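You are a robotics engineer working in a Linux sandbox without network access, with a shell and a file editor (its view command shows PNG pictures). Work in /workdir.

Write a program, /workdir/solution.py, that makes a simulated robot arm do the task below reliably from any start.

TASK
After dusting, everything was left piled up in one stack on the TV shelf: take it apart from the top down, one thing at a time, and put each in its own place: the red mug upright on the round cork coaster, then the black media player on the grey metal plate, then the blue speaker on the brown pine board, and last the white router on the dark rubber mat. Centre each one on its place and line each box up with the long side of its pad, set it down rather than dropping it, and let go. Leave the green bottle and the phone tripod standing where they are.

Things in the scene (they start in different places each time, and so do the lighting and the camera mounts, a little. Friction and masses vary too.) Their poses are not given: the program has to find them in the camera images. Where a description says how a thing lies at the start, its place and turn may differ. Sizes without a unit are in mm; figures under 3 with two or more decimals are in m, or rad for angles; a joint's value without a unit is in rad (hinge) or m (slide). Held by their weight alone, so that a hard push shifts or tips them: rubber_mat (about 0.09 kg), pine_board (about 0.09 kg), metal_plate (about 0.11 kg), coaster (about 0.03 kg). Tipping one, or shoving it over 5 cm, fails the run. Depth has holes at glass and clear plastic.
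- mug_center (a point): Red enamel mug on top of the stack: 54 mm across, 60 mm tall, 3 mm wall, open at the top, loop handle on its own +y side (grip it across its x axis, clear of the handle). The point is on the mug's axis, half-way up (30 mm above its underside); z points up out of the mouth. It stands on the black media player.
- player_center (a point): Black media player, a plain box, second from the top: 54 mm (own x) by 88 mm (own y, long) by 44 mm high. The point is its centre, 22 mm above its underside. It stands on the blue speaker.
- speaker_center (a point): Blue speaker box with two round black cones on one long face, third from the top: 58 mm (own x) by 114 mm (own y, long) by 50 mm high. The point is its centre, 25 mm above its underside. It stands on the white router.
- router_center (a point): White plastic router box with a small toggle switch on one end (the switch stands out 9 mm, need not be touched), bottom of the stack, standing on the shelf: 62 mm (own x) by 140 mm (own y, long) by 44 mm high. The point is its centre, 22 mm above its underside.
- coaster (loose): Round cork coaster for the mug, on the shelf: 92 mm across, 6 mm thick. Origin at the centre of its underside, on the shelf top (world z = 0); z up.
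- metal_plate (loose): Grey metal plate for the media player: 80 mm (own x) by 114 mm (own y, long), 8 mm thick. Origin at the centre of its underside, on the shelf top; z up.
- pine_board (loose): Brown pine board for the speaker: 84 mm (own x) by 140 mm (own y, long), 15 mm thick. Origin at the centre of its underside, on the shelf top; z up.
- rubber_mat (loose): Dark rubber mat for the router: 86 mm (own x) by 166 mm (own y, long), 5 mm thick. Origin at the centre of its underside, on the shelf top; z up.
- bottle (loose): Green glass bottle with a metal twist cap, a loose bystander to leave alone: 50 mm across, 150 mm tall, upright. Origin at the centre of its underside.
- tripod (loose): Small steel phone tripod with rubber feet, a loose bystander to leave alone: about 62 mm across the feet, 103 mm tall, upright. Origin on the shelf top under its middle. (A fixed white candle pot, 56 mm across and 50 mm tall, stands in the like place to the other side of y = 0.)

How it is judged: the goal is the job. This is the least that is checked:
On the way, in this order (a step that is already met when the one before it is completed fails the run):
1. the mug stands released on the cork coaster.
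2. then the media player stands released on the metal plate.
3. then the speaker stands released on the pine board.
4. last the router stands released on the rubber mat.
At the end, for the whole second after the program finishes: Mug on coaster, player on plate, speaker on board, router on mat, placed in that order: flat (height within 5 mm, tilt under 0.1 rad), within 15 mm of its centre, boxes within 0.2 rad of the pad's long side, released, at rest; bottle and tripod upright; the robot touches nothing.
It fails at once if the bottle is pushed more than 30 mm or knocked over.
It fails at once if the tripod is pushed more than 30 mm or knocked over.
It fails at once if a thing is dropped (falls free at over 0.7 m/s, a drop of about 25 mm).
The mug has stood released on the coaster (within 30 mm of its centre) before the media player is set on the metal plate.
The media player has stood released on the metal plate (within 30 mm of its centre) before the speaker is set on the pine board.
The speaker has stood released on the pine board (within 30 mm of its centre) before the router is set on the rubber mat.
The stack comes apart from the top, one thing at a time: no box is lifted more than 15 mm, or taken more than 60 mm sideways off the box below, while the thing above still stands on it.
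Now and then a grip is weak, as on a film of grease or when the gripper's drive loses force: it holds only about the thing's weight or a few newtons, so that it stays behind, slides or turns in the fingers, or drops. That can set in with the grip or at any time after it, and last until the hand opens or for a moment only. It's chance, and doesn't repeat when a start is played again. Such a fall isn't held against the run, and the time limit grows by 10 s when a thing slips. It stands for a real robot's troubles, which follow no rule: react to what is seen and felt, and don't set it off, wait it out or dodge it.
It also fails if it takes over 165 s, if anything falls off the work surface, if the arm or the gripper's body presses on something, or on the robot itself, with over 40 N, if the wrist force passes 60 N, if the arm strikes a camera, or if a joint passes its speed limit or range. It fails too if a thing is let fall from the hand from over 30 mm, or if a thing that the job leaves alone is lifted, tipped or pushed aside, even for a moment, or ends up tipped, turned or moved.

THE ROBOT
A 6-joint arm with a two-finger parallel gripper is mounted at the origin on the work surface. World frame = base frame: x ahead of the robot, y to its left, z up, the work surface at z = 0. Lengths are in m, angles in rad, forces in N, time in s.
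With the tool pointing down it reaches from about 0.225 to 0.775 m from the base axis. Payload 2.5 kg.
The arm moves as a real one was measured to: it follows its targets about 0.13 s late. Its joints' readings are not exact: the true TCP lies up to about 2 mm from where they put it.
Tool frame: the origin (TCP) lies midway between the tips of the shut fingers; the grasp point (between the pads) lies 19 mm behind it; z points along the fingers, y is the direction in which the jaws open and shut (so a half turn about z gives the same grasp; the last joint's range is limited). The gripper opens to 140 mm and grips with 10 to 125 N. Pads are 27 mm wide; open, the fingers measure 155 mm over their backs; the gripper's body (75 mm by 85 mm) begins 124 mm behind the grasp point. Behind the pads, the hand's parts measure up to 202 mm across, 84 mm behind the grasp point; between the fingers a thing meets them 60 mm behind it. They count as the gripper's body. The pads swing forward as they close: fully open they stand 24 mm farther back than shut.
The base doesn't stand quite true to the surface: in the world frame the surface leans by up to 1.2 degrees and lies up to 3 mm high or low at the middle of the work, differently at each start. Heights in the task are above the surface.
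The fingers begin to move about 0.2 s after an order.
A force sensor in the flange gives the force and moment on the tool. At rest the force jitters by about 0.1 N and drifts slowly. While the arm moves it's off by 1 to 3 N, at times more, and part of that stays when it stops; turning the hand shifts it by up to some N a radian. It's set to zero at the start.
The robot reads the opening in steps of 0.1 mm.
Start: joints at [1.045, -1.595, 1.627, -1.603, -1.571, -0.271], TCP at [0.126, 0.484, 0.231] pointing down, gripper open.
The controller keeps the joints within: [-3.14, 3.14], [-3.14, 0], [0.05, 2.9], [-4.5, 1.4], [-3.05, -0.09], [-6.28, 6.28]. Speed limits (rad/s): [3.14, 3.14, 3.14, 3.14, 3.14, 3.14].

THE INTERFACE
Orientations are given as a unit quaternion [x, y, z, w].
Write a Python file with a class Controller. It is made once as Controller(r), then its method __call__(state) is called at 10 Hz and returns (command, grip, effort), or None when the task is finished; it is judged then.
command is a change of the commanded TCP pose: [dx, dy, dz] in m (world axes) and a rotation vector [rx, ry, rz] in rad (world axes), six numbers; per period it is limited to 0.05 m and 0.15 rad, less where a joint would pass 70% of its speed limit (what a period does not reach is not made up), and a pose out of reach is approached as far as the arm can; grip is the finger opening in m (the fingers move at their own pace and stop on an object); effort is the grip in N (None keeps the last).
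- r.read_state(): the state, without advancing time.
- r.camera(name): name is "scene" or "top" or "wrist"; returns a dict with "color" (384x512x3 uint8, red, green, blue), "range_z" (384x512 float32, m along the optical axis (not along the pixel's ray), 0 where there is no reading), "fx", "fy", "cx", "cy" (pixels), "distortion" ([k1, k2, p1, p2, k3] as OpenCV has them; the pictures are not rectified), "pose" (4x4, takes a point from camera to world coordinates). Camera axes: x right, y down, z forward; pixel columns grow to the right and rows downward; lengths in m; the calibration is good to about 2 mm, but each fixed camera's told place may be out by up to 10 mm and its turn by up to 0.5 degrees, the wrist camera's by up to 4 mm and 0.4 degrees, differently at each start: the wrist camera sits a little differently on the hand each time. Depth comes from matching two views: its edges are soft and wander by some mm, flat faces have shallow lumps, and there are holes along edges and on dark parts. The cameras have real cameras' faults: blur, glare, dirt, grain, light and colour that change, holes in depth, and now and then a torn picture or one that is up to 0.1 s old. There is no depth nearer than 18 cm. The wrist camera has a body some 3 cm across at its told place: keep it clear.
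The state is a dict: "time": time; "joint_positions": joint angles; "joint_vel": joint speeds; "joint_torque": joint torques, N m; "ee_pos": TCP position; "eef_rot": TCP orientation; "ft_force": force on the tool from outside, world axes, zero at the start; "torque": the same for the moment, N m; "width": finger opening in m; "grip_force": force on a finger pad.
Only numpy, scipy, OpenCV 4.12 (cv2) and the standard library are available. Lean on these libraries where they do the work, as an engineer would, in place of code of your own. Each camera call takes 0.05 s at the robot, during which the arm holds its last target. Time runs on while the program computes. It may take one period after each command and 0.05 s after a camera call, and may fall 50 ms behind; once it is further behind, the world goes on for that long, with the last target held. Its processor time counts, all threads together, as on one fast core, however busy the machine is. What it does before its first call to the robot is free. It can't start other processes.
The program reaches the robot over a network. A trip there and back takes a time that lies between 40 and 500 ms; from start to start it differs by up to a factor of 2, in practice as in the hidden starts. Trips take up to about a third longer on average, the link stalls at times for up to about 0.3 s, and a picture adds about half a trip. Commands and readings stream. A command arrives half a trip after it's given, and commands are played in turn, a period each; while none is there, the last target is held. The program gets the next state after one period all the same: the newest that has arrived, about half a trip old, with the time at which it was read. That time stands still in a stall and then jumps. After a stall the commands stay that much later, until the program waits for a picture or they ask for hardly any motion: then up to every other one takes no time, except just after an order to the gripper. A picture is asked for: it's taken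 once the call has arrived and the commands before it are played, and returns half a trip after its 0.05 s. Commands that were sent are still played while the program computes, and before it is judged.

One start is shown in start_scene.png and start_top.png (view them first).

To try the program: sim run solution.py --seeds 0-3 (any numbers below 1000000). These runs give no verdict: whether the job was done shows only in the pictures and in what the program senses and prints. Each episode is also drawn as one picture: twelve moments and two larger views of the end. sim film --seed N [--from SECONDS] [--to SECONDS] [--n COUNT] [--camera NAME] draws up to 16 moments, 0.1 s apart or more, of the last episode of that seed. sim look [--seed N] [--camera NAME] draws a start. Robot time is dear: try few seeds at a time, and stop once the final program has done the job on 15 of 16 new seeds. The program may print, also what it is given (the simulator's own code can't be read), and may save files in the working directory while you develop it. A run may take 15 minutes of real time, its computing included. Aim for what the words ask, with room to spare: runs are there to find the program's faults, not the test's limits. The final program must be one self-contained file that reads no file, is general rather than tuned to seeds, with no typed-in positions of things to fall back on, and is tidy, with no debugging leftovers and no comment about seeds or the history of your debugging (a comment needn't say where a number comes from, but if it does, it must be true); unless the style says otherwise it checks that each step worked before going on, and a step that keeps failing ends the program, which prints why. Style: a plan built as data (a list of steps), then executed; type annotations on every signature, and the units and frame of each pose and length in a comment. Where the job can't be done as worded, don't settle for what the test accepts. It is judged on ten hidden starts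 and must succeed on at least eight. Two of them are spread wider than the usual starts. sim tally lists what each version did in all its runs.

View /workdir/start_scene.png

View /workdir/start_top.png

```bash
cd /workdir; ls -la; sim --help; sim run --help; sim look --help; sim film --help; python3 -V; nproc
```

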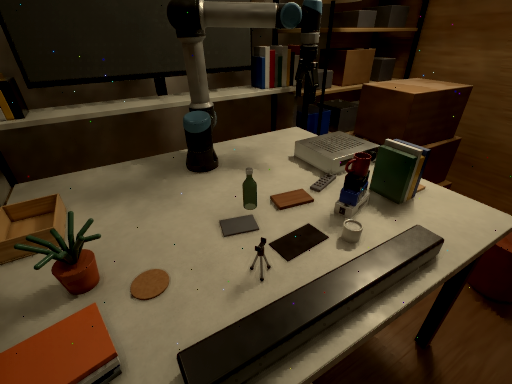

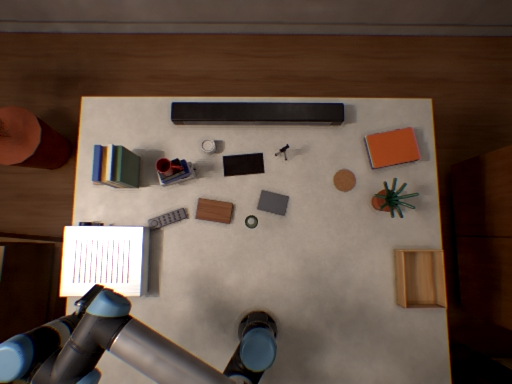

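```text
total 424
drwxr-xr-x  3 agent agent   4096 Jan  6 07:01 .
drwxr-xr-x 23 root  root    4096 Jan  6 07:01 ..
drwxr-xr-x  2 agent agent   4096 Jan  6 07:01 pics
-rw-r--r--  1 agent agent 208785 Jan  1  1970 start_scene.png
-rw-r--r--  1 agent agent 212790 Jan  1  1970 start_top.png
usage: sim [-h] {run,look,film,tally} ...

positional arguments:
  {run,look,film,tally}

options:
  -h, --help            show this help message and exit
usage: sim run [-h] [--seeds SEEDS] [--film] program

positional arguments:
  program

options:
  -h, --help     show this help message and exit
  --seeds SEEDS
  --film
usage: sim look [-h] [--seed SEED] [--camera CAMERA]

options:
  -h, --help       show this help message and exit
  --seed SEED
  --camera CAMERA
usage: sim film [-h] [--seed SEED] [--from START] [--to STOP] [--n N]
                [--camera CAMERA]

options:
  -h, --help       show this help message and exit
  --seed SEED
  --from START
  --to STOP
  --n N
  --camera CAMERA
Python 3.13.15
4
```

```bash
cd /workdir; for s in 1 2 3 4 5 6; do sim look --seed $s --camera top; done; sim look --seed 1 --camera wrist; ls pics; sim tally
```

```text
picture: /workdir/pics/look_1.png
picture: /workdir/pics/look_2.png
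picture: /workdir/pics/look_3.png
picture: /workdir/pics/look_4.png
picture: /workdir/pics/look_5.png
picture: /workdir/pics/look_6.png
picture: /workdir/pics/look_7.png
look_1.png
look_2.png
look_3.png
look_4.png
look_5.png
look_6.png
look_7.png
no runs yet
```

```bash
cd /workdir; python3 -c "
import cv2,numpy as np
im=[cv2.imread(f'pics/look_{i}.png') for i in range(1,8)]
print([i.shape for i in im])
cv2.imwrite('m.png',np.vstack([np.hstack(im[0:3]),np.hstack(im[3:6])]))"
```

View /workdir/m.png

View /workdir/pics/look_7.png

```text
[(384, 512, 3), (384, 512, 3), (384, 512, 3), (384, 512, 3), (384, 512, 3), (384, 512, 3), (384, 512, 3)]
```

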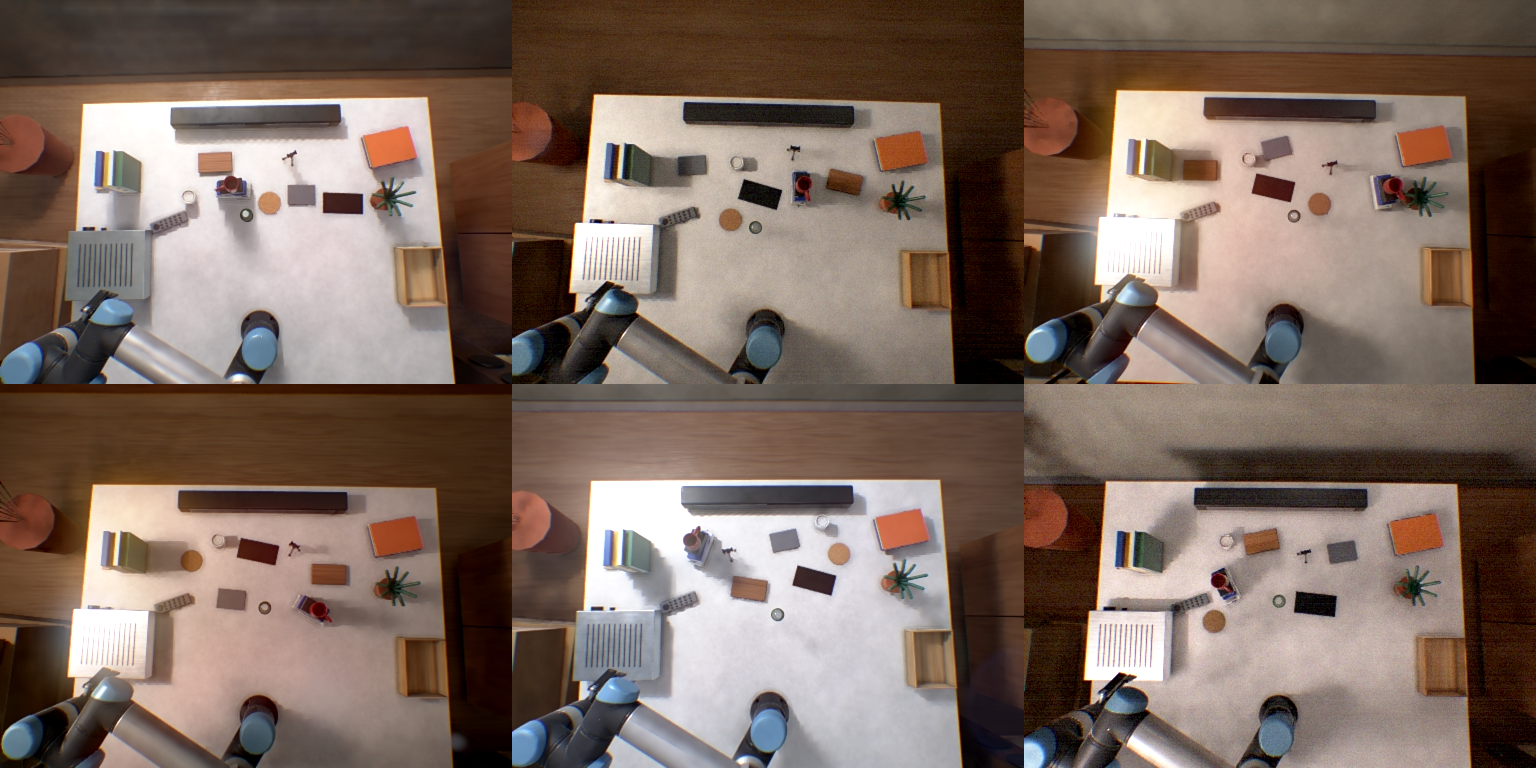

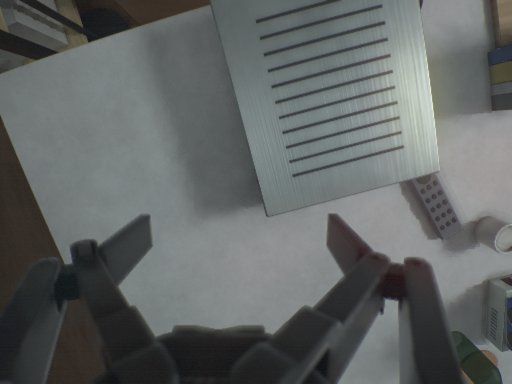

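```bash
cd /workdir; mkdir -p data; cat > probe.py <<'E'
import numpy as np, pickle, time, os
from scipy.spatial.transform import Rotation as R
class Controller:
    def __init__(s,r):
        s.r=r; s.g=s.run(); s.st=r.read_state(); s.out=[]
        s.p=np.array(s.st['ee_pos']); s.R=R.from_quat(s.st['eef_rot'])
    def snap(s,n):
        c=s.r.camera(n); st=s.r.read_state(); s.out.append((n,c,st)); return c
    def move(s,p,Rt):
        p=np.array(p); d=p-s.p; rv=(Rt*s.R.inv()).as_rotvec()
        n=int(max(np.linalg.norm(d)/0.02,np.linalg.norm(rv)/0.07,3))+1
        u=np.diff((1-np.cos(np.linspace(0,np.pi,n+1)))/2)
        for k in u: yield np.r_[d*k,rv*k],0.14,None
        s.p=p; s.R=Rt
        for k in range(6):
            yield np.zeros(6),0.14,None
        print(s.st['time'],s.st['ee_pos']-p,np.round(s.st['joint_positions'],2),s.st['ft_force'])
    def run(s):
        print(s.st, s.R.as_matrix())
        for n in ['top','scene','wrist']:
            c=s.snap(n); print(n,{k:v for k,v in c.items() if k not in('color','range_z')}, s.r.read_state()['time'])
        T=np.eye(4);T[:3,:3]=s.R.as_matrix();T[:3,3]=s.p
        print(np.linalg.inv(T)@c['pose'])
        R0=s.R
        yield from s.move([0.126,0.484,0.33],R0)
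        yaw=np.arctan2(R0.as_matrix()[1,0],R0.as_matrix()[0,0]); print('yaw',yaw)
        v=c['pose'][:3,3]-s.st['ee_pos']
        camoff=(np.linalg.inv(T)@c['pose'])[:3,3]
        a=np.arctan2(*(R0.apply(camoff)[[1,0]])); print('cam dir',a)
        R1=R.from_rotvec([0,0,-a])*R0
        for y in [0.27,0,-0.27]:
            yield from s.move([0.42,y,0.30],R1)
            s.snap('wrist')
        s.snap('top')
        i=len(os.listdir('/workdir/data'))
        pickle.dump(s.out,open(f'/workdir/data/p{i}.pkl','wb'))
    def __call__(s,st):
        s.st=st
        return next(s.g,None)
E
sim run probe.py --seeds 1; ls data
```

```text
seed 1: ran (9.78 s)
  peaks (forces smoothed over 0.04 s; joint_speed as a share of its limit): {'wrist_N': 1.8, 'joint_speed': 0.24}
  printed:
    {'time': 0.0, 'joint_positions': array([ 1.044696, -1.5945  ,  1.6272  , -1.603512, -1.5708  , -0.271296]), 'joint_vel': array([-0.00029612,  0.0002089 , -0.00137814,  0.00024711,  0.00136513,
            0.00098175]), 'joint_torque': array([-4.48036942e-01, -2.22244045e+01, -2.37039573e+01, -2.67114819e+00,
           -3.07868025e-03,  2.47474873e-02]), 'ee_pos': array([0.12602586, 0.48386973, 0.23120006]), 'eef_rot': array([ 7.91219331e-01,  6.11532477e-01,  7.95058273e-06, -1.25446512e-06]), 'ft_force': array([0., 0., 0.]), 'torque': array([0.00635175, 0.00423425, 0.00239341]), 'grip_force': 0.0, 'width': 0.14006} [[ 2.52056058e-01  9.67712635e-01  1.10470172e-05]
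     [ 9.67712635e-01 -2.52056058e-01  1.17091932e-05]
     [ 1.41156018e-05  7.73896500e-06 -1.00000000e+00]]
    top {'fx': 312.232, 'fy': 311.79200000000003, 'cx': 260.212, 'cy': 192.116, 'distortion': array([-0.05142,  0.05872, -0.00047,  0.00085, -0.01933]), 'pose': array([[-0.01998321, -0.99356412,  0.1114944 ,  0.39482253],
           [-0.99979031,  0.02035731,  0.0022178 , -0.00248704],
           [-0.00447325, -0.11142671, -0.99376259,  1.27424028],
           [ 0.        ,  0.        ,  0.        ,  1.        ]])} 0.1
    scene {'fx': 262.3644444444445, 'fy': 262.3644444444445, 'cx': 255.5, 'cy': 191.5, 'distortion': array([-0.0058,  0.0002,  0.    ,  0.    ,  0.    ]), 'pose': array([[ 5.38808135e-01,  4.25757194e-01, -7.26922696e-01,
             1.10905067e+00],
           [ 8.42428491e-01, -2.72128108e-01,  4.65038204e-01,
            -3.73655701e-01],
           [ 1.77262926e-04, -8.62946757e-01, -5.05294829e-01,
             5.15781387e-01],
           [ 0.00000000e+00,  0.00000000e+00,  0.00000000e+00,
             1.00000000e+00]])} 0.225
    wrist {'fx': 266.9866666666667, 'fy': 270.7733333333333, 'cx': 255.5, 'cy': 191.5, 'distortion': array([-0.0428, -0.001 ,  0.    ,  0.    ,  0.    ]), 'pose': array([[ 0.96769781, -0.24524711, -0.05843634,  0.15452885],
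           [-0.25210704, -0.94291206, -0.21762098,  0.55431773],
           [-0.00172941,  0.22532356, -0.97428246,  0.45420966],
           [ 0.        ,  0.        ,  0.        ,  1.        ]])} 0.3417
    [[-5.31001183e-05 -9.74280751e-01 -2.25337559e-01  7.53609169e-02]
     [ 9.99998490e-01  3.39711330e-04 -1.70443955e-03  9.82757979e-03]
     [ 1.73715237e-03 -2.25337309e-01  9.74279261e-01 -2.23008461e-01]
     [ 0.00000000e+00  0.00000000e+00  0.00000000e+00  1.00000000e+00]]
    1.4417 [-6.57137914e-07 -3.23097568e-06 -4.90729080e-06] [ 1.04 -1.57  1.35 -1.35 -1.57 -0.27] [0.25915592 0.18688419 0.18343605]
    yaw 1.3159920000258336
    cam dir 1.1863340910355
    3.9417 [-4.34736297e-06 -2.30338503e-06 -5.59583308e-06] [ 0.3  -1.59  1.44 -1.43 -1.57  0.17] [-3.49102154  0.65924623 -0.45675859]
    6.0667 [-5.23966417e-06  1.60103863e-06 -7.16976974e-06] [-0.32 -1.78  1.61 -1.4  -1.57 -0.45] [-4.23756992  0.28960256 -0.08196386]
    8.2 [-6.15042016e-06 -1.74792402e-07 -1.25675590e-05] [-0.84 -1.59  1.44 -1.43 -1.57 -0.97] [-3.35277778  0.23381534  0.10923586]
seed 1 drawn, picture: /workdir/pics/film_1_1.png
1 run
p0.pkl
```

```bash
cd /workdir; cat > vis.py <<'E'
import pickle,cv2,numpy as np,sys
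d=pickle.load(open(sys.argv[1],'rb'))
def pts(c):
    u,v=np.meshgrid(np.arange(512),np.arange(384))
    K=np.array([[c['fx'],0,c['cx']],[0,c['fy'],c['cy']],[0,0,1]])
    n=cv2.undistortPoints(np.dstack([u,v]).reshape(-1,1,2).astype(float),K,c['distortion']).reshape(384,512,2)
    z=c['range_z'];P=np.dstack([n*z[...,None],z])
    return P@c['pose'][:3,:3].T+c['pose'][:3,3]
rows=[]
for n,c,st in d:
    P=pts(c); h=P[...,2]
    a=cv2.applyColorMap(np.clip((h+0.01)/0.23*255,0,255).astype('u1'),cv2.COLORMAP_TURBO);a[c['range_z']==0]=0
    b=cv2.applyColorMap(np.clip((h+0.02)/0.05*255,0,255).astype('u1'),cv2.COLORMAP_TURBO);b[c['range_z']==0]=0
    rows.append(np.hstack([c['color'][...,::-1],a,b]))
cv2.imwrite('m.png',np.vstack([rows[int(i)] for i in sys.argv[2].split(',')]))
E
python3 vis.py data/p0.pkl 0,3,4,5
```

View /workdir/m.png

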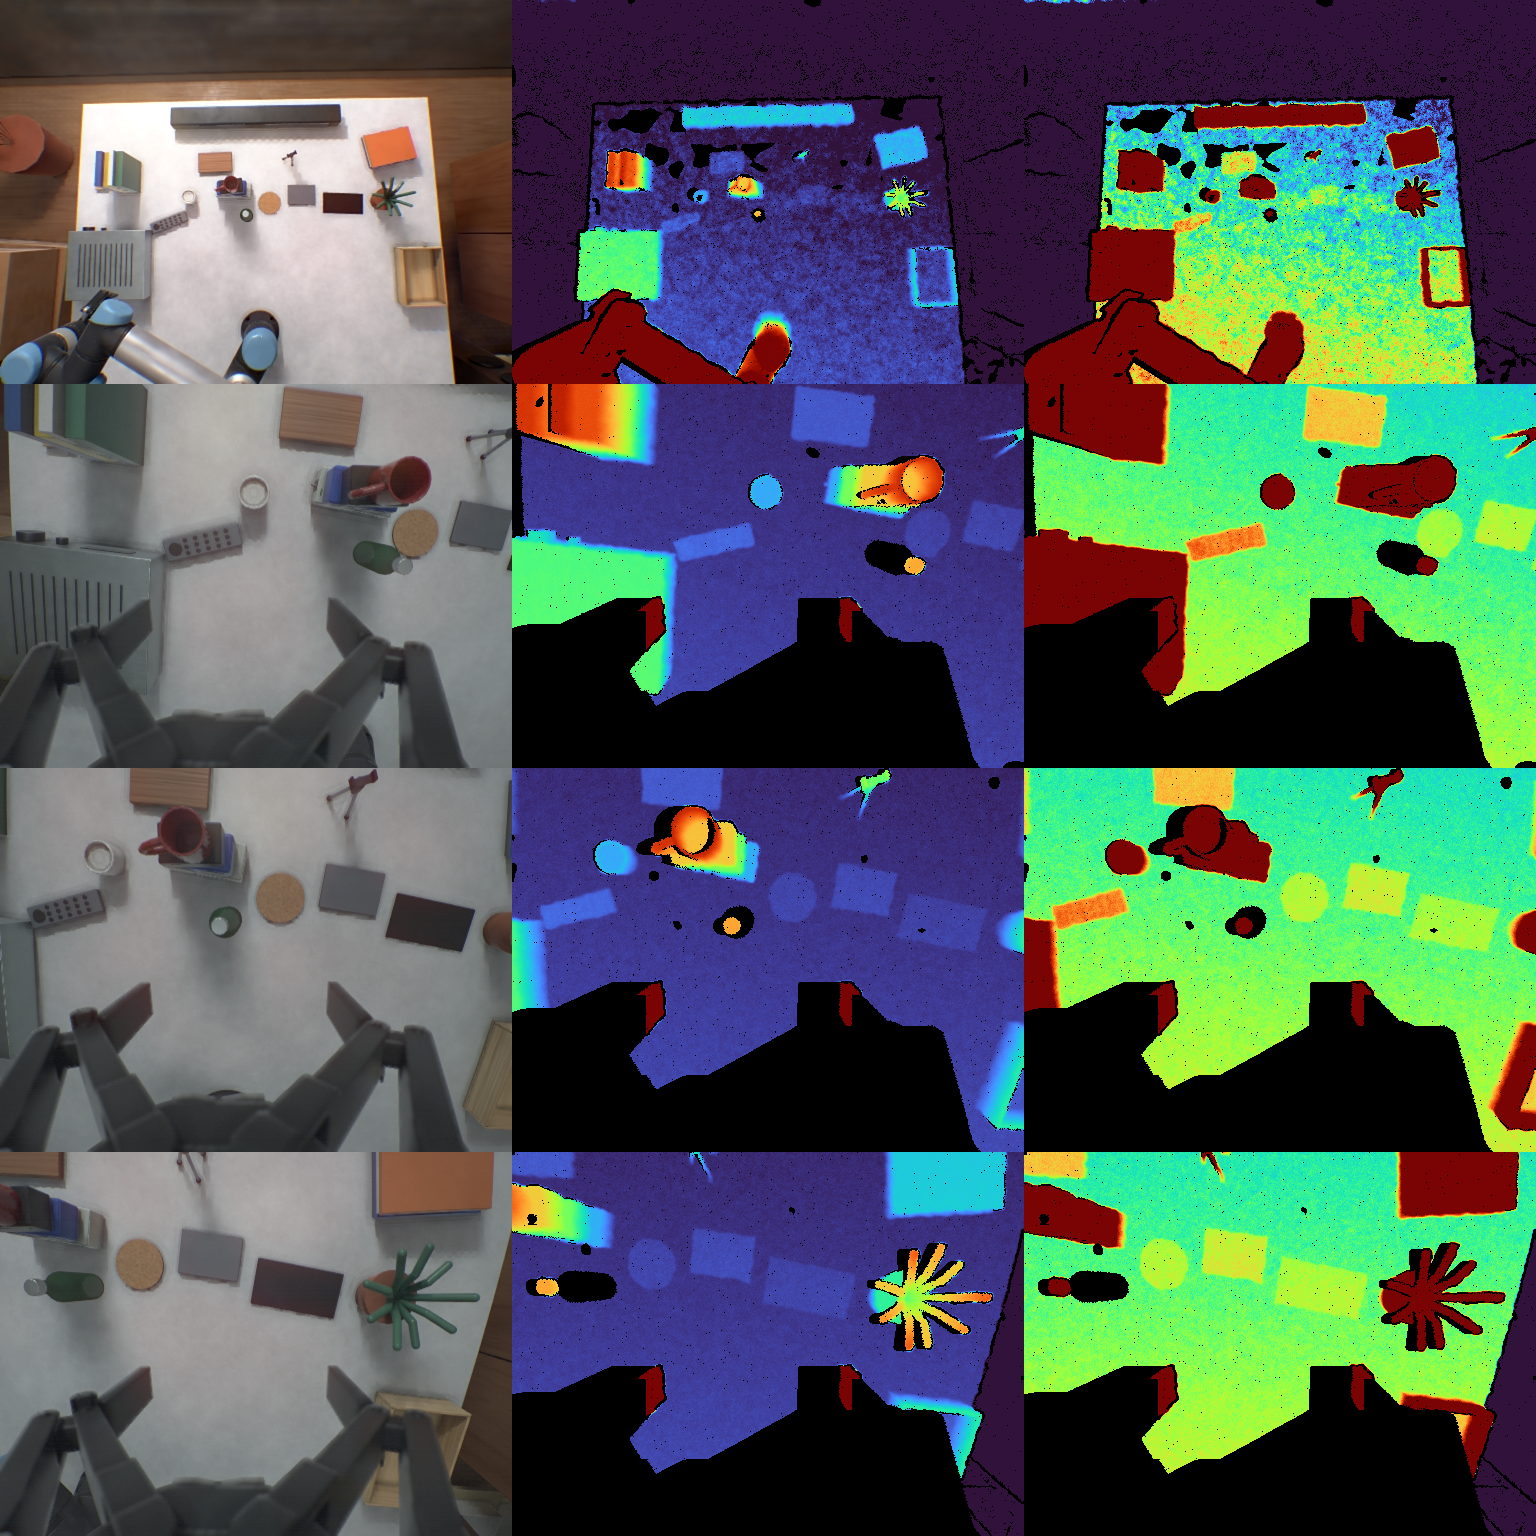

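```bash
cd /workdir; python3 - <<'E'
s=open('probe.py').read()
a=s.index("    def run(s):"); b=s.index("    def __call__")
s=s[:a]+'''    def run(s):
        D=lambda y:R.from_euler('z',y)*R.from_euler('x',np.pi)
        s.snap('top')
        yield from s.move([0.2,0.45,0.32],s.R)
        for x,y,a in [(0.48,0.25,0),(0.5,-0.02,0),(0.48,-0.29,0),(0.5,-0.2,1.57),(0.53,-0.15,3.14),(0.53,0.15,3.14)]:
            yield from s.move([x,y,0.33],D(a))
            if a!=1.57: s.snap('wrist'); print(s.st['time'],s.r.read_state()['time'])
        s.snap('scene')
        i=len(os.listdir('/workdir/data'))
        pickle.dump(s.out,open(f'/workdir/data/p{i}.pkl','wb'))
'''+s[b:]
open('probe.py','w').write(s)
E
for s in 2 3 6; do sim run probe.py --seeds $s; done; python3 vis.py data/p3.pkl 1,2,3,4,5
```

View /workdir/m.png

```text
seed 2: ran (17.94 s)
  peaks (forces smoothed over 0.04 s; joint_speed as a share of its limit): {'wrist_N': 1.31, 'joint_speed': 0.31}
  printed:
    1.3917 [-2.60643967e-06  3.76720417e-06  1.20407792e-06] [ 0.88 -1.6   1.4  -1.38 -1.57 -0.44] [-0.36521636 -0.40654914  0.36017724]
    3.9 [-4.17647046e-06  1.90842140e-05  5.22829398e-06] [ 0.23 -1.47  1.24 -1.34 -1.57  0.23] [-1.3963094  -1.22802126  0.29743671]
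    3.9 4.0083
    6.0167 [6.00200769e-07 5.58422353e-06 1.61767869e-05] [-0.31 -1.57  1.35 -1.35 -1.57 -0.31] [-1.54882416 -0.73612922  0.25233016]
    6.0167 6.1417
    8.1333 [4.37862678e-06 7.70694914e-06 5.14059602e-06] [-0.78 -1.42  1.19 -1.34 -1.57 -0.78] [-1.41650102 -0.69258994 -0.38833645]
    8.1333 8.2583
    11.1667 [2.99183794e-06 1.52609421e-06 5.96919734e-06] [-0.63 -1.48  1.25 -1.35 -1.57 -2.2 ] [ 0.27449333 -0.3072781  -0.06766207]
    14.0667 [ 1.06296555e-05 -3.39342674e-06  1.43409101e-05] [-0.52 -1.45  1.22 -1.34 -1.57 -3.66] [-0.48213193  1.50762053 -0.20141133]
    14.0667 14.1833
    16.375 [-8.89519033e-07  1.51166918e-05 -3.00145394e-06] [ 0.03 -1.45  1.22 -1.34 -1.57 -3.11] [-0.73999978  1.32903078 -0.08417807]
    16.375 16.4917
seed 2 drawn, picture: /workdir/pics/film_2_2.png
1 run
seed 3: ran (18.24 s)
  peaks (forces smoothed over 0.04 s; joint_speed as a share of its limit): {'wrist_N': 1.55, 'joint_speed': 0.31}
  printed:
    1.4167 [ 1.23504008e-05 -4.92753112e-06  3.34730271e-06] [ 0.88 -1.6   1.4  -1.38 -1.57 -0.44] [-0.03884902  0.03671685 -0.60597994]
    3.9167 [ 1.14297415e-05 -6.76299761e-07 -7.86472496e-06] [ 0.23 -1.47  1.24 -1.34 -1.57  0.23] [-0.36428684 -1.29359459 -0.70735252]
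    3.9167 4.0833
    6.0833 [ 8.61106834e-06 -3.91736402e-06 -5.76539323e-06] [-0.31 -1.57  1.35 -1.35 -1.57 -0.31] [ 0.26285869 -1.27993646 -0.68764455]
    6.0833 6.2417
    8.2417 [1.27641262e-05 6.13983963e-06 1.00586672e-06] [-0.78 -1.42  1.19 -1.34 -1.57 -0.78] [ 0.18342664 -1.34792246 -0.74521882]
    8.2417 8.4333
    11.3333 [ 8.86889521e-06 -2.77680328e-06 -6.58504466e-06] [-0.63 -1.48  1.25 -1.35 -1.57 -2.2 ] [-0.21800431 -0.14006942 -0.47158721]
    14.2333 [ 8.60802020e-06 -7.50246035e-06  5.80985323e-06] [-0.52 -1.45  1.22 -1.34 -1.57 -3.66] [-1.83419888 -0.3946198  -0.51682663]
    14.2333 14.3917
    16.5917 [ 9.37711522e-06 -6.10301230e-06  2.90161659e-08] [ 0.03 -1.45  1.22 -1.34 -1.57 -3.11] [-2.04055169 -0.75527457 -0.00228822]
    16.5917 16.75
seed 3 drawn, picture: /workdir/pics/film_3_3.png
1 run
seed 6: ran (18.24 s)
  peaks (forces smoothed over 0.04 s; joint_speed as a share of its limit): {'wrist_N': 1.32, 'joint_speed': 0.31}
  printed:
    1.4167 [-9.38996839e-08  3.35112648e-07 -1.26740167e-06] [ 0.88 -1.6   1.4  -1.38 -1.57 -0.44] [-0.65912903  0.41194377  0.4396578 ]
    3.9167 [-5.15929040e-06  3.91578612e-06  7.44449000e-06] [ 0.23 -1.47  1.24 -1.34 -1.57  0.23] [ 1.49444661 -3.23705159  0.01734198]
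    3.9167 4.1083
    6.1083 [-1.32098931e-05  1.00243665e-05 -1.39674517e-05] [-0.31 -1.57  1.35 -1.35 -1.57 -0.31] [ 1.43414732 -2.74031329  0.24677812]
    6.1083 6.2667
    8.2667 [-1.35354762e-05  4.69897809e-06 -1.79658931e-05] [-0.78 -1.42  1.19 -1.34 -1.57 -0.78] [ 1.46079514 -3.08898012  0.57050934]
    8.2667 8.425
    11.325 [ 1.36192250e-06  1.04765399e-05 -1.30955076e-05] [-0.63 -1.48  1.25 -1.35 -1.57 -2.2 ] [-1.42902646 -0.16173033  0.45087792]
    14.225 [-1.11245185e-05  1.71235517e-06 -1.11919124e-05] [-0.52 -1.45  1.22 -1.34 -1.57 -3.66] [-4.43865577 -2.80728077  0.0232206 ]
    14.225 14.3917
    16.5917 [ 3.70500909e-07  4.61217769e-06 -6.67167015e-06] [ 0.03 -1.45  1.22 -1.34 -1.57 -3.11] [-4.60402297 -2.7529039   0.27916402]
    16.5917 16.75
seed 6 drawn, picture: /workdir/pics/film_4_6.png
1 run
```

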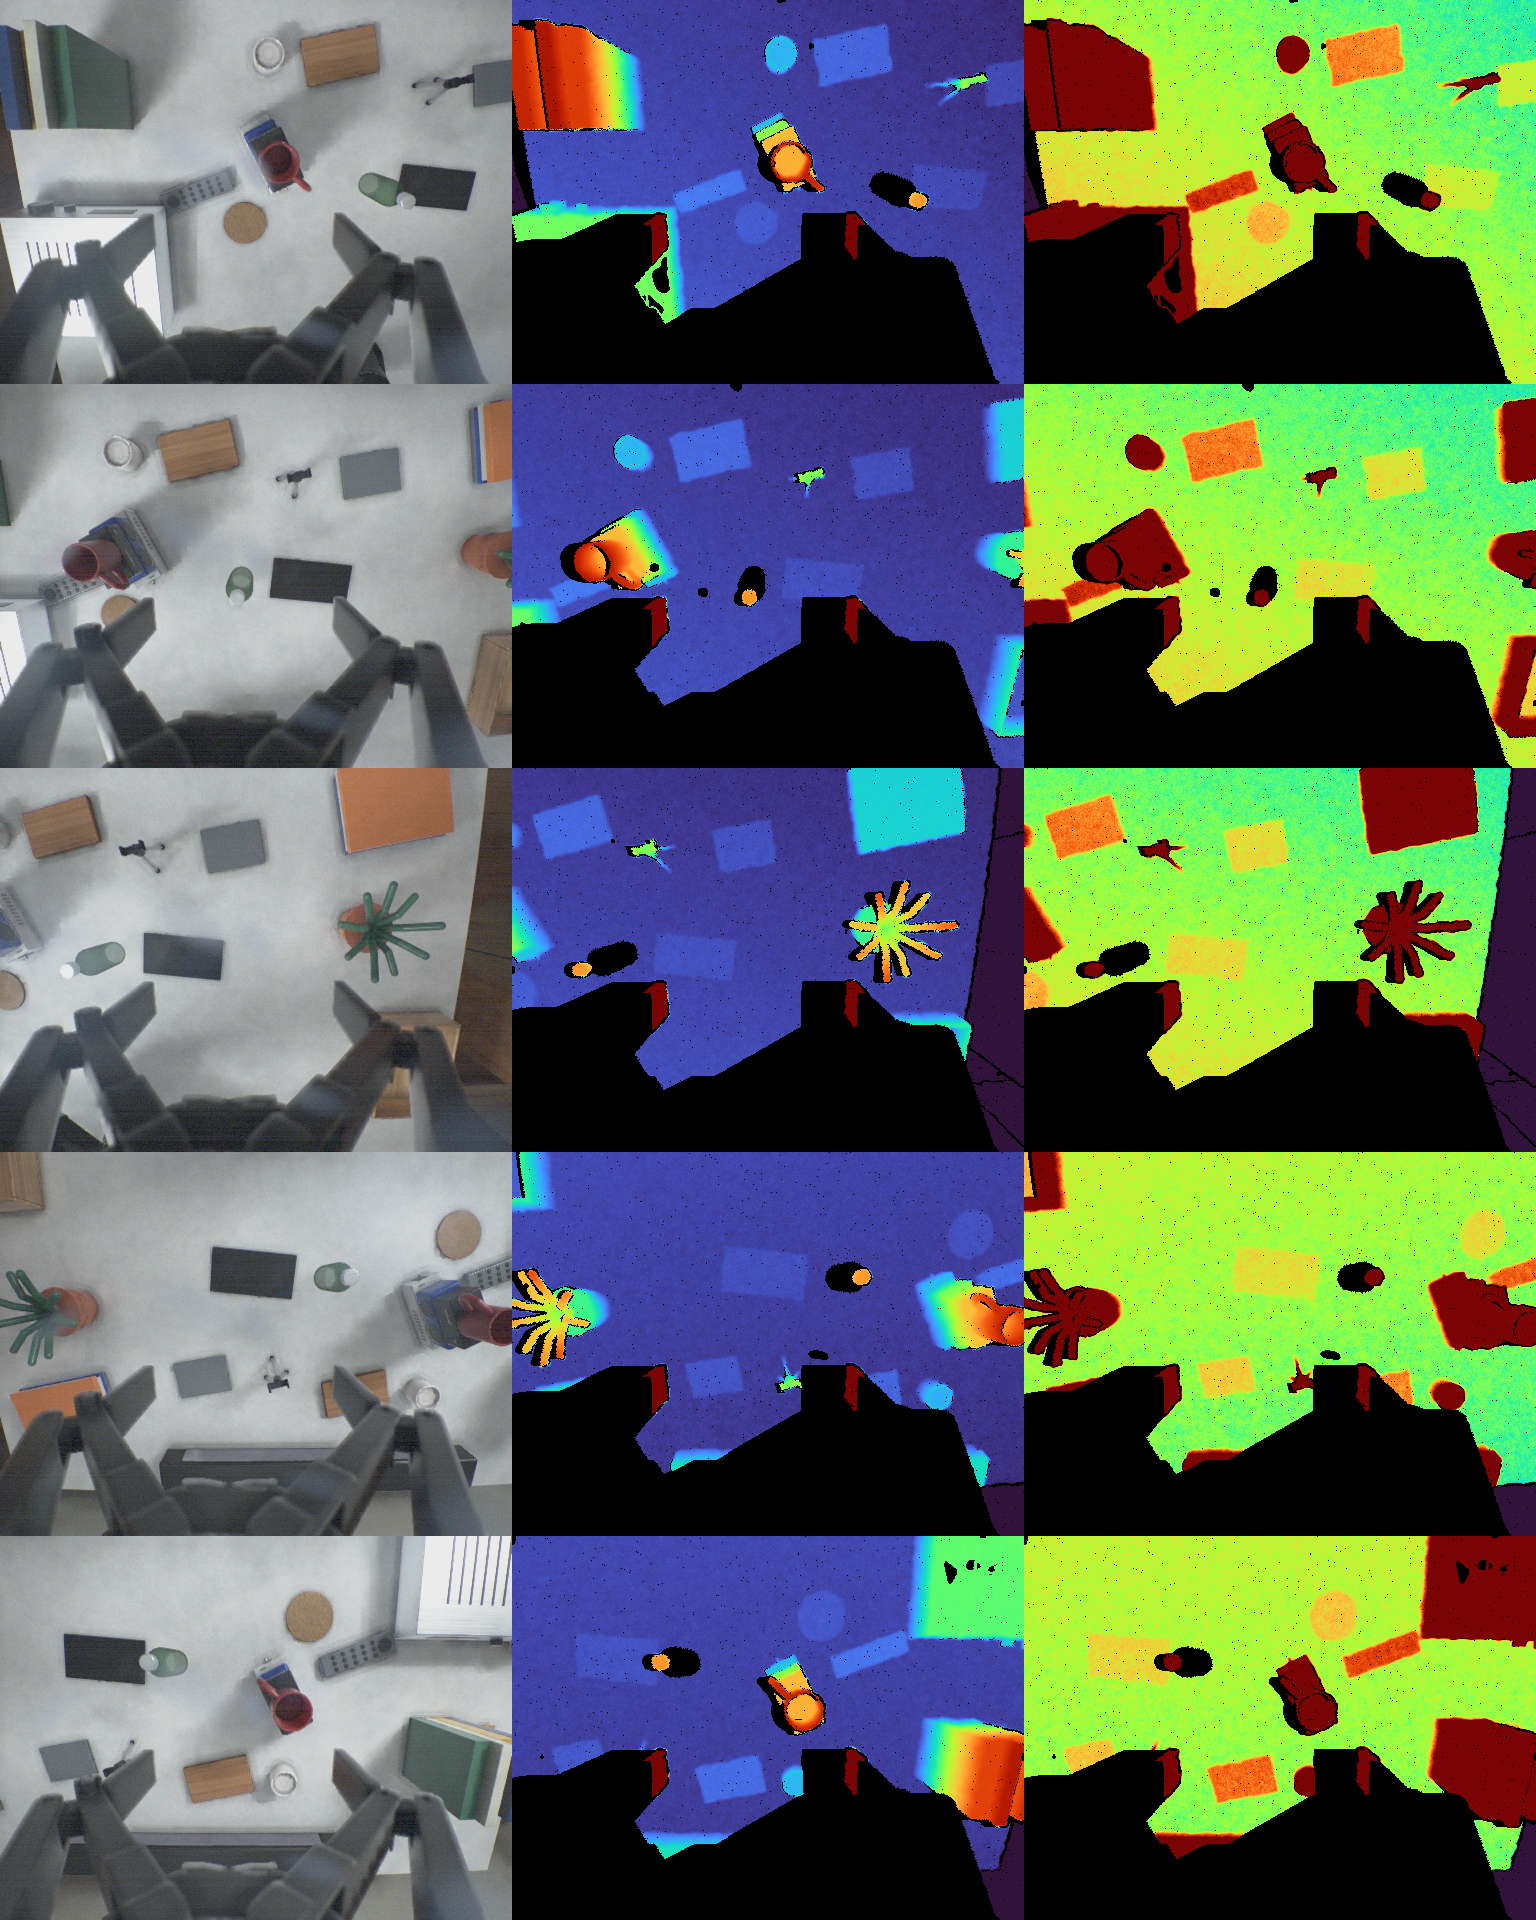

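```bash
cd /workdir; cat > an.py <<'E'
import pickle,cv2,numpy as np,sys
exec(open('vis.py').read().split("d=pickle")[0]); exec("def pts"+open('vis.py').read().split("def pts")[1].split("rows=")[0])
np.set_printoptions(precision=1,suppress=True)
ims=[]
for f in [1,2,3]:
  d=pickle.load(open(f'data/p{f}.pkl','rb')); row=[]
  for n,c,st in d:
    if n!='wrist':continue
    P=pts(c); ok=(c['range_z']>0)&(abs(P[...,2])<0.025)
    Q=P[ok][::7]; A=np.c_[Q[:,:2]-[0.5,0],np.ones(len(Q))]; m=np.ones(len(Q),bool)
    for t in [.01,.005,.003,.002,.002,.002]:
        k=np.linalg.lstsq(A[m],Q[m,2],rcond=None)[0]; e=Q[:,2]-A@k; m=abs(e)<t
    h=P[...,2]-((P[...,:2]-[.5,0])@k[:2]+k[2]); h[c['range_z']==0]=-1
    print(f,'plane',k*1e3,'sd',round(e[m].std()*1e3,2))
    hs=cv2.medianBlur(h.astype('f4'),5)
    M=cv2.morphologyEx(((hs>.0028)&(hs<.02)).astype('u1'),cv2.MORPH_OPEN,np.ones((7,7)))
    N,L=cv2.connectedComponents(M)
    for i in range(1,N):
        q=(L==i)&(h>-.5)
        if q.sum()<500: continue
        hh=np.median(h[q]); q&=h>hh/2
        r=cv2.minAreaRect((P[q][:,:2]*1e3).astype('f4'))
        print('    ',np.array(r[0]),np.sort(r[1]),round(r[2],1),round(hh*1e3,1),np.median(c['color'][q],0))
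    b=cv2.applyColorMap(np.clip((hs+0.004)/0.012*255,0,255).astype('u1'),cv2.COLORMAP_TURBO);b[c['range_z']==0]=0
    row.append(cv2.resize(b,None,fx=.7,fy=.7))
  ims.append(np.hstack(row))
cv2.imwrite('m.png',np.vstack(ims))
E
python3 an.py
```

View /workdir/m.png

```text
1 plane [ 7.8 14.  -2.5] sd 0.96
     [646.2 313.9] [ 83.4 117.1] 3.2 7.6 [94. 98. 98.]
     [529.2  29.8] [ 88.4 165.4] 75.2 4.8 [57. 59. 60.]
     [428.5 363.5] [ 47.3 157.1] 18.8 15.7 [113. 117. 118.]
     [424.4 151. ] [87.2 89.4] 1.3 5.8 [149. 121.  93.]
1 plane [ 7.7 11.3 -2.7] sd 0.96
     [647.5 313.2] [ 82.4 117.1] 3.2 7.8 [105. 109. 111.]
     [ 588.1 -321.3] [ 86.9 145.4] 77.8 14.7 [103.  81.  67.]
     [530.5  28.7] [ 86.9 166.7] 75.3 4.8 [60. 61. 63.]
     [429.6 362.5] [ 46.7 160.2] 20.3 15.6 [121. 126. 126.]
     [424.5 149.5] [88.  91.1] 44.0 5.7 [153. 126. 103.]
     [ 176.1 -623.9] [ 92.  193.1] 15.4 6.4 [111.  93.  74.]
1 plane [ 6.9  9.1 -3.8] sd 0.97
     [ 587.7 -321.2] [ 87.1 144.7] 77.6 14.6 [117.  93.  75.]
     [532.6  35.8] [ 86.6 153.8] 72.9 4.8 [ 84.  93. 101.]
     [425.7 147.4] [89.1 92. ] 0.6 5.7 [165. 146. 132.]
1 plane [ 7.9 12.6 -2.9] sd 0.96
     [ 250.  -606.3] [91.4 96.4] 81.6 6.3 [109.  93.  75.]
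     [432.7 147.3] [89.4 90. ] 0.9 5.8 [164. 145. 131.]
     [444.8 335.4] [ 46.4 106.5] 20.5 15.4 [148. 154. 157.]
     [537.5  28.1] [ 89.5 168.4] 74.8 4.9 [73. 79. 87.]
     [ 594.4 -321.1] [ 88.3 145.5] 78.7 14.7 [112.  88.  72.]
     [652.5 313.8] [ 83.3 121.7] 2.7 7.6 [116. 124. 131.]
1 plane [ 8.3 15.3 -3. ] sd 0.95
     [430.2 151.1] [86.1 88. ] 89.7 5.8 [153. 125.  97.]
     [434.7 363.8] [ 46.3 157.9] 19.5 15.8 [117. 120. 116.]
     [537.2  29.9] [ 87.4 166.8] 74.3 4.9 [60. 61. 63.]
     [ 585.5 -361.1] [65.8 87.3] 77.6 14.6 [100.  79.  66.]
2 plane [22.3 12.  -3.2] sd 0.96
     [706.9  54.2] [ 83.3 116.2] 15.2 7.9 [ 93.  96. 100.]
     [605.9 366.9] [ 87.4 146.3] 0.7 14.7 [72. 59. 50.]
     [539.9  61.6] [ 86.6 167.6] 78.5 5.0 [47. 47. 47.]
     [ 476.7 -129.2] [88.6 90.2] 5.2 5.7 [113.  91.  73.]
     [429.8 366.6] [ 46.2 158.6] 19.9 15.5 [112. 112. 115.]
2 plane [22.1  9.2 -1.6] sd 0.96
     [705.7  52.9] [ 85.2 115.8] 15.7 7.8 [87. 91. 94.]
     [606.1 366.8] [ 86.9 146.7] 89.2 14.8 [77. 69. 65.]
     [539.9  60.8] [ 87.6 164.6] 79.6 4.8 [44. 45. 46.]
     [ 477.6 -129.8] [89.  91.3] 0.2 6.0 [116.  93.  74.]
     [430.2 366.7] [ 45.5 161.1] 19.8 15.7 [104. 105. 107.]
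     [ 177.6 -623.4] [ 96.9 195.2] 15.8 6.2 [91. 73. 54.]
2 plane [21.   7.2 -1.1] sd 0.96
     [704.8  53. ] [ 82.9 120. ] 15.5 7.8 [103. 106. 110.]
     [538.4  58. ] [ 86.3 164.9] 78.1 4.8 [53. 54. 54.]
     [ 476.7 -130.4] [87.9 89.6] 88.6 5.8 [128. 102.  82.]
2 plane [26.  -1.6 -2.9] sd 0.96
     [ 251.9 -615.1] [70.5 95. ] 83.0 6.1 [92. 73. 54.]
     [439.8 335.8] [ 47.5 111.4] 19.4 15.5 [130. 131. 133.]
     [ 478.2 -136.8] [89.3 89.6] 27.1 5.8 [122.  98.  78.]
     [540.9  54.3] [ 85.8 166.9] 79.0 4.9 [50. 51. 52.]
     [606.7 353.6] [ 90.  134.7] 1.3 14.7 [87.  75.  67.5]
2 plane [26.8  1.2 -1.1] sd 0.96
     [432.8 360.6] [ 47.7 158.1] 20.3 15.6 [112. 113. 115.]
     [ 478.  -133.2] [86.3 90.9] 89.2 5.9 [120.  94.  76.]
     [542.7  55.2] [ 89.3 163.9] 80.0 4.7 [47. 48. 48.]
     [607.2 362.9] [ 88.8 146.4] 0.4 14.6 [71. 59. 51.]
     [708.2  47.7] [ 82.4 115.4] 13.7 7.7 [ 96.  99. 103.]
3 plane [-12.1   8.7   3.8] sd 0.96
     [691.2  79.9] [ 87.2 145.3] 12.7 14.8 [129. 102.  81.]
     [ 646.2 -216.9] [ 83. 119.] 8.9 7.8 [86. 91. 95.]
     [ 437.2 -140.2] [ 86.4 168.3] 85.4 4.6 [52. 54. 57.]
     [430.6 365.1] [ 47.7 157.4] 20.7 15.5 [110. 115. 123.]
     [363.6 265.7] [89.8 90.2] 88.1 5.9 [136. 117.  95.]
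3 plane [-12.3   6.    5. ] sd 0.95
     [690.4  80.2] [ 87.8 143.3] 12.0 14.7 [137. 108.  87.]
     [ 651.3 -253.8] [ 83.1 119.2] 10.5 7.8 [106. 112. 118.]
     [ 441.9 -143.8] [ 81.1 164.9] 0.3 4.9 [57. 59. 62.]
     [426.7 369.9] [ 47.  146.8] 20.1 15.6 [102. 108. 115.]
     [ 173.7 -624.1] [ 61.2 167.9] 14.7 6.3 [120. 101.  82.]
3 plane [-13.2   4.    5.3] sd 0.95
     [689.3  80.6] [ 87.9 148.3] 13.1 14.6 [128. 103.  83.]
     [ 650.2 -254.2] [ 82.7 115.2] 10.2 7.9 [102. 108. 113.]
     [ 436.8 -145.6] [ 86.6 166.3] 83.6 4.8 [74. 80. 87.]
     [356.7 245.8] [57.3 88. ] 76.8 6.0 [144. 133. 121.]
3 plane [-7.9 -3.   3.9] sd 0.96
     [361.6 259.3] [90.7 91.3] 18.0 5.9 [150. 135. 123.]
     [ 439.  -147.8] [ 86.3 166.5] 83.4 4.9 [60. 63. 66.]
     [444.2 326.1] [ 47.7 121.3] 18.9 15.8 [108. 114. 120.]
     [ 654.1 -257.7] [ 82.6 117.7] 10.1 7.8 [109. 116. 121.]
     [678.3 116.4] [61.2 80.9] 14.4 14.6 [133. 106.  84.]
3 plane [-7.1 -0.2  5.4] sd 0.96
     [363.4 261.7] [88.5 88.8] 89.6 6.0 [148. 127. 104.]
     [432.  362.1] [ 46.5 158.7] 20.7 15.7 [103. 107. 113.]
     [ 441.3 -141.8] [ 88.3 174.1] 84.9 4.8 [53. 55. 58.]
     [ 634.2 -261. ] [ 53.8 121.7] 22.0 7.9 [105. 111. 117.]
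     [693.8  78.1] [ 90.3 141.6] 12.0 14.7 [144. 113.  90.]
```

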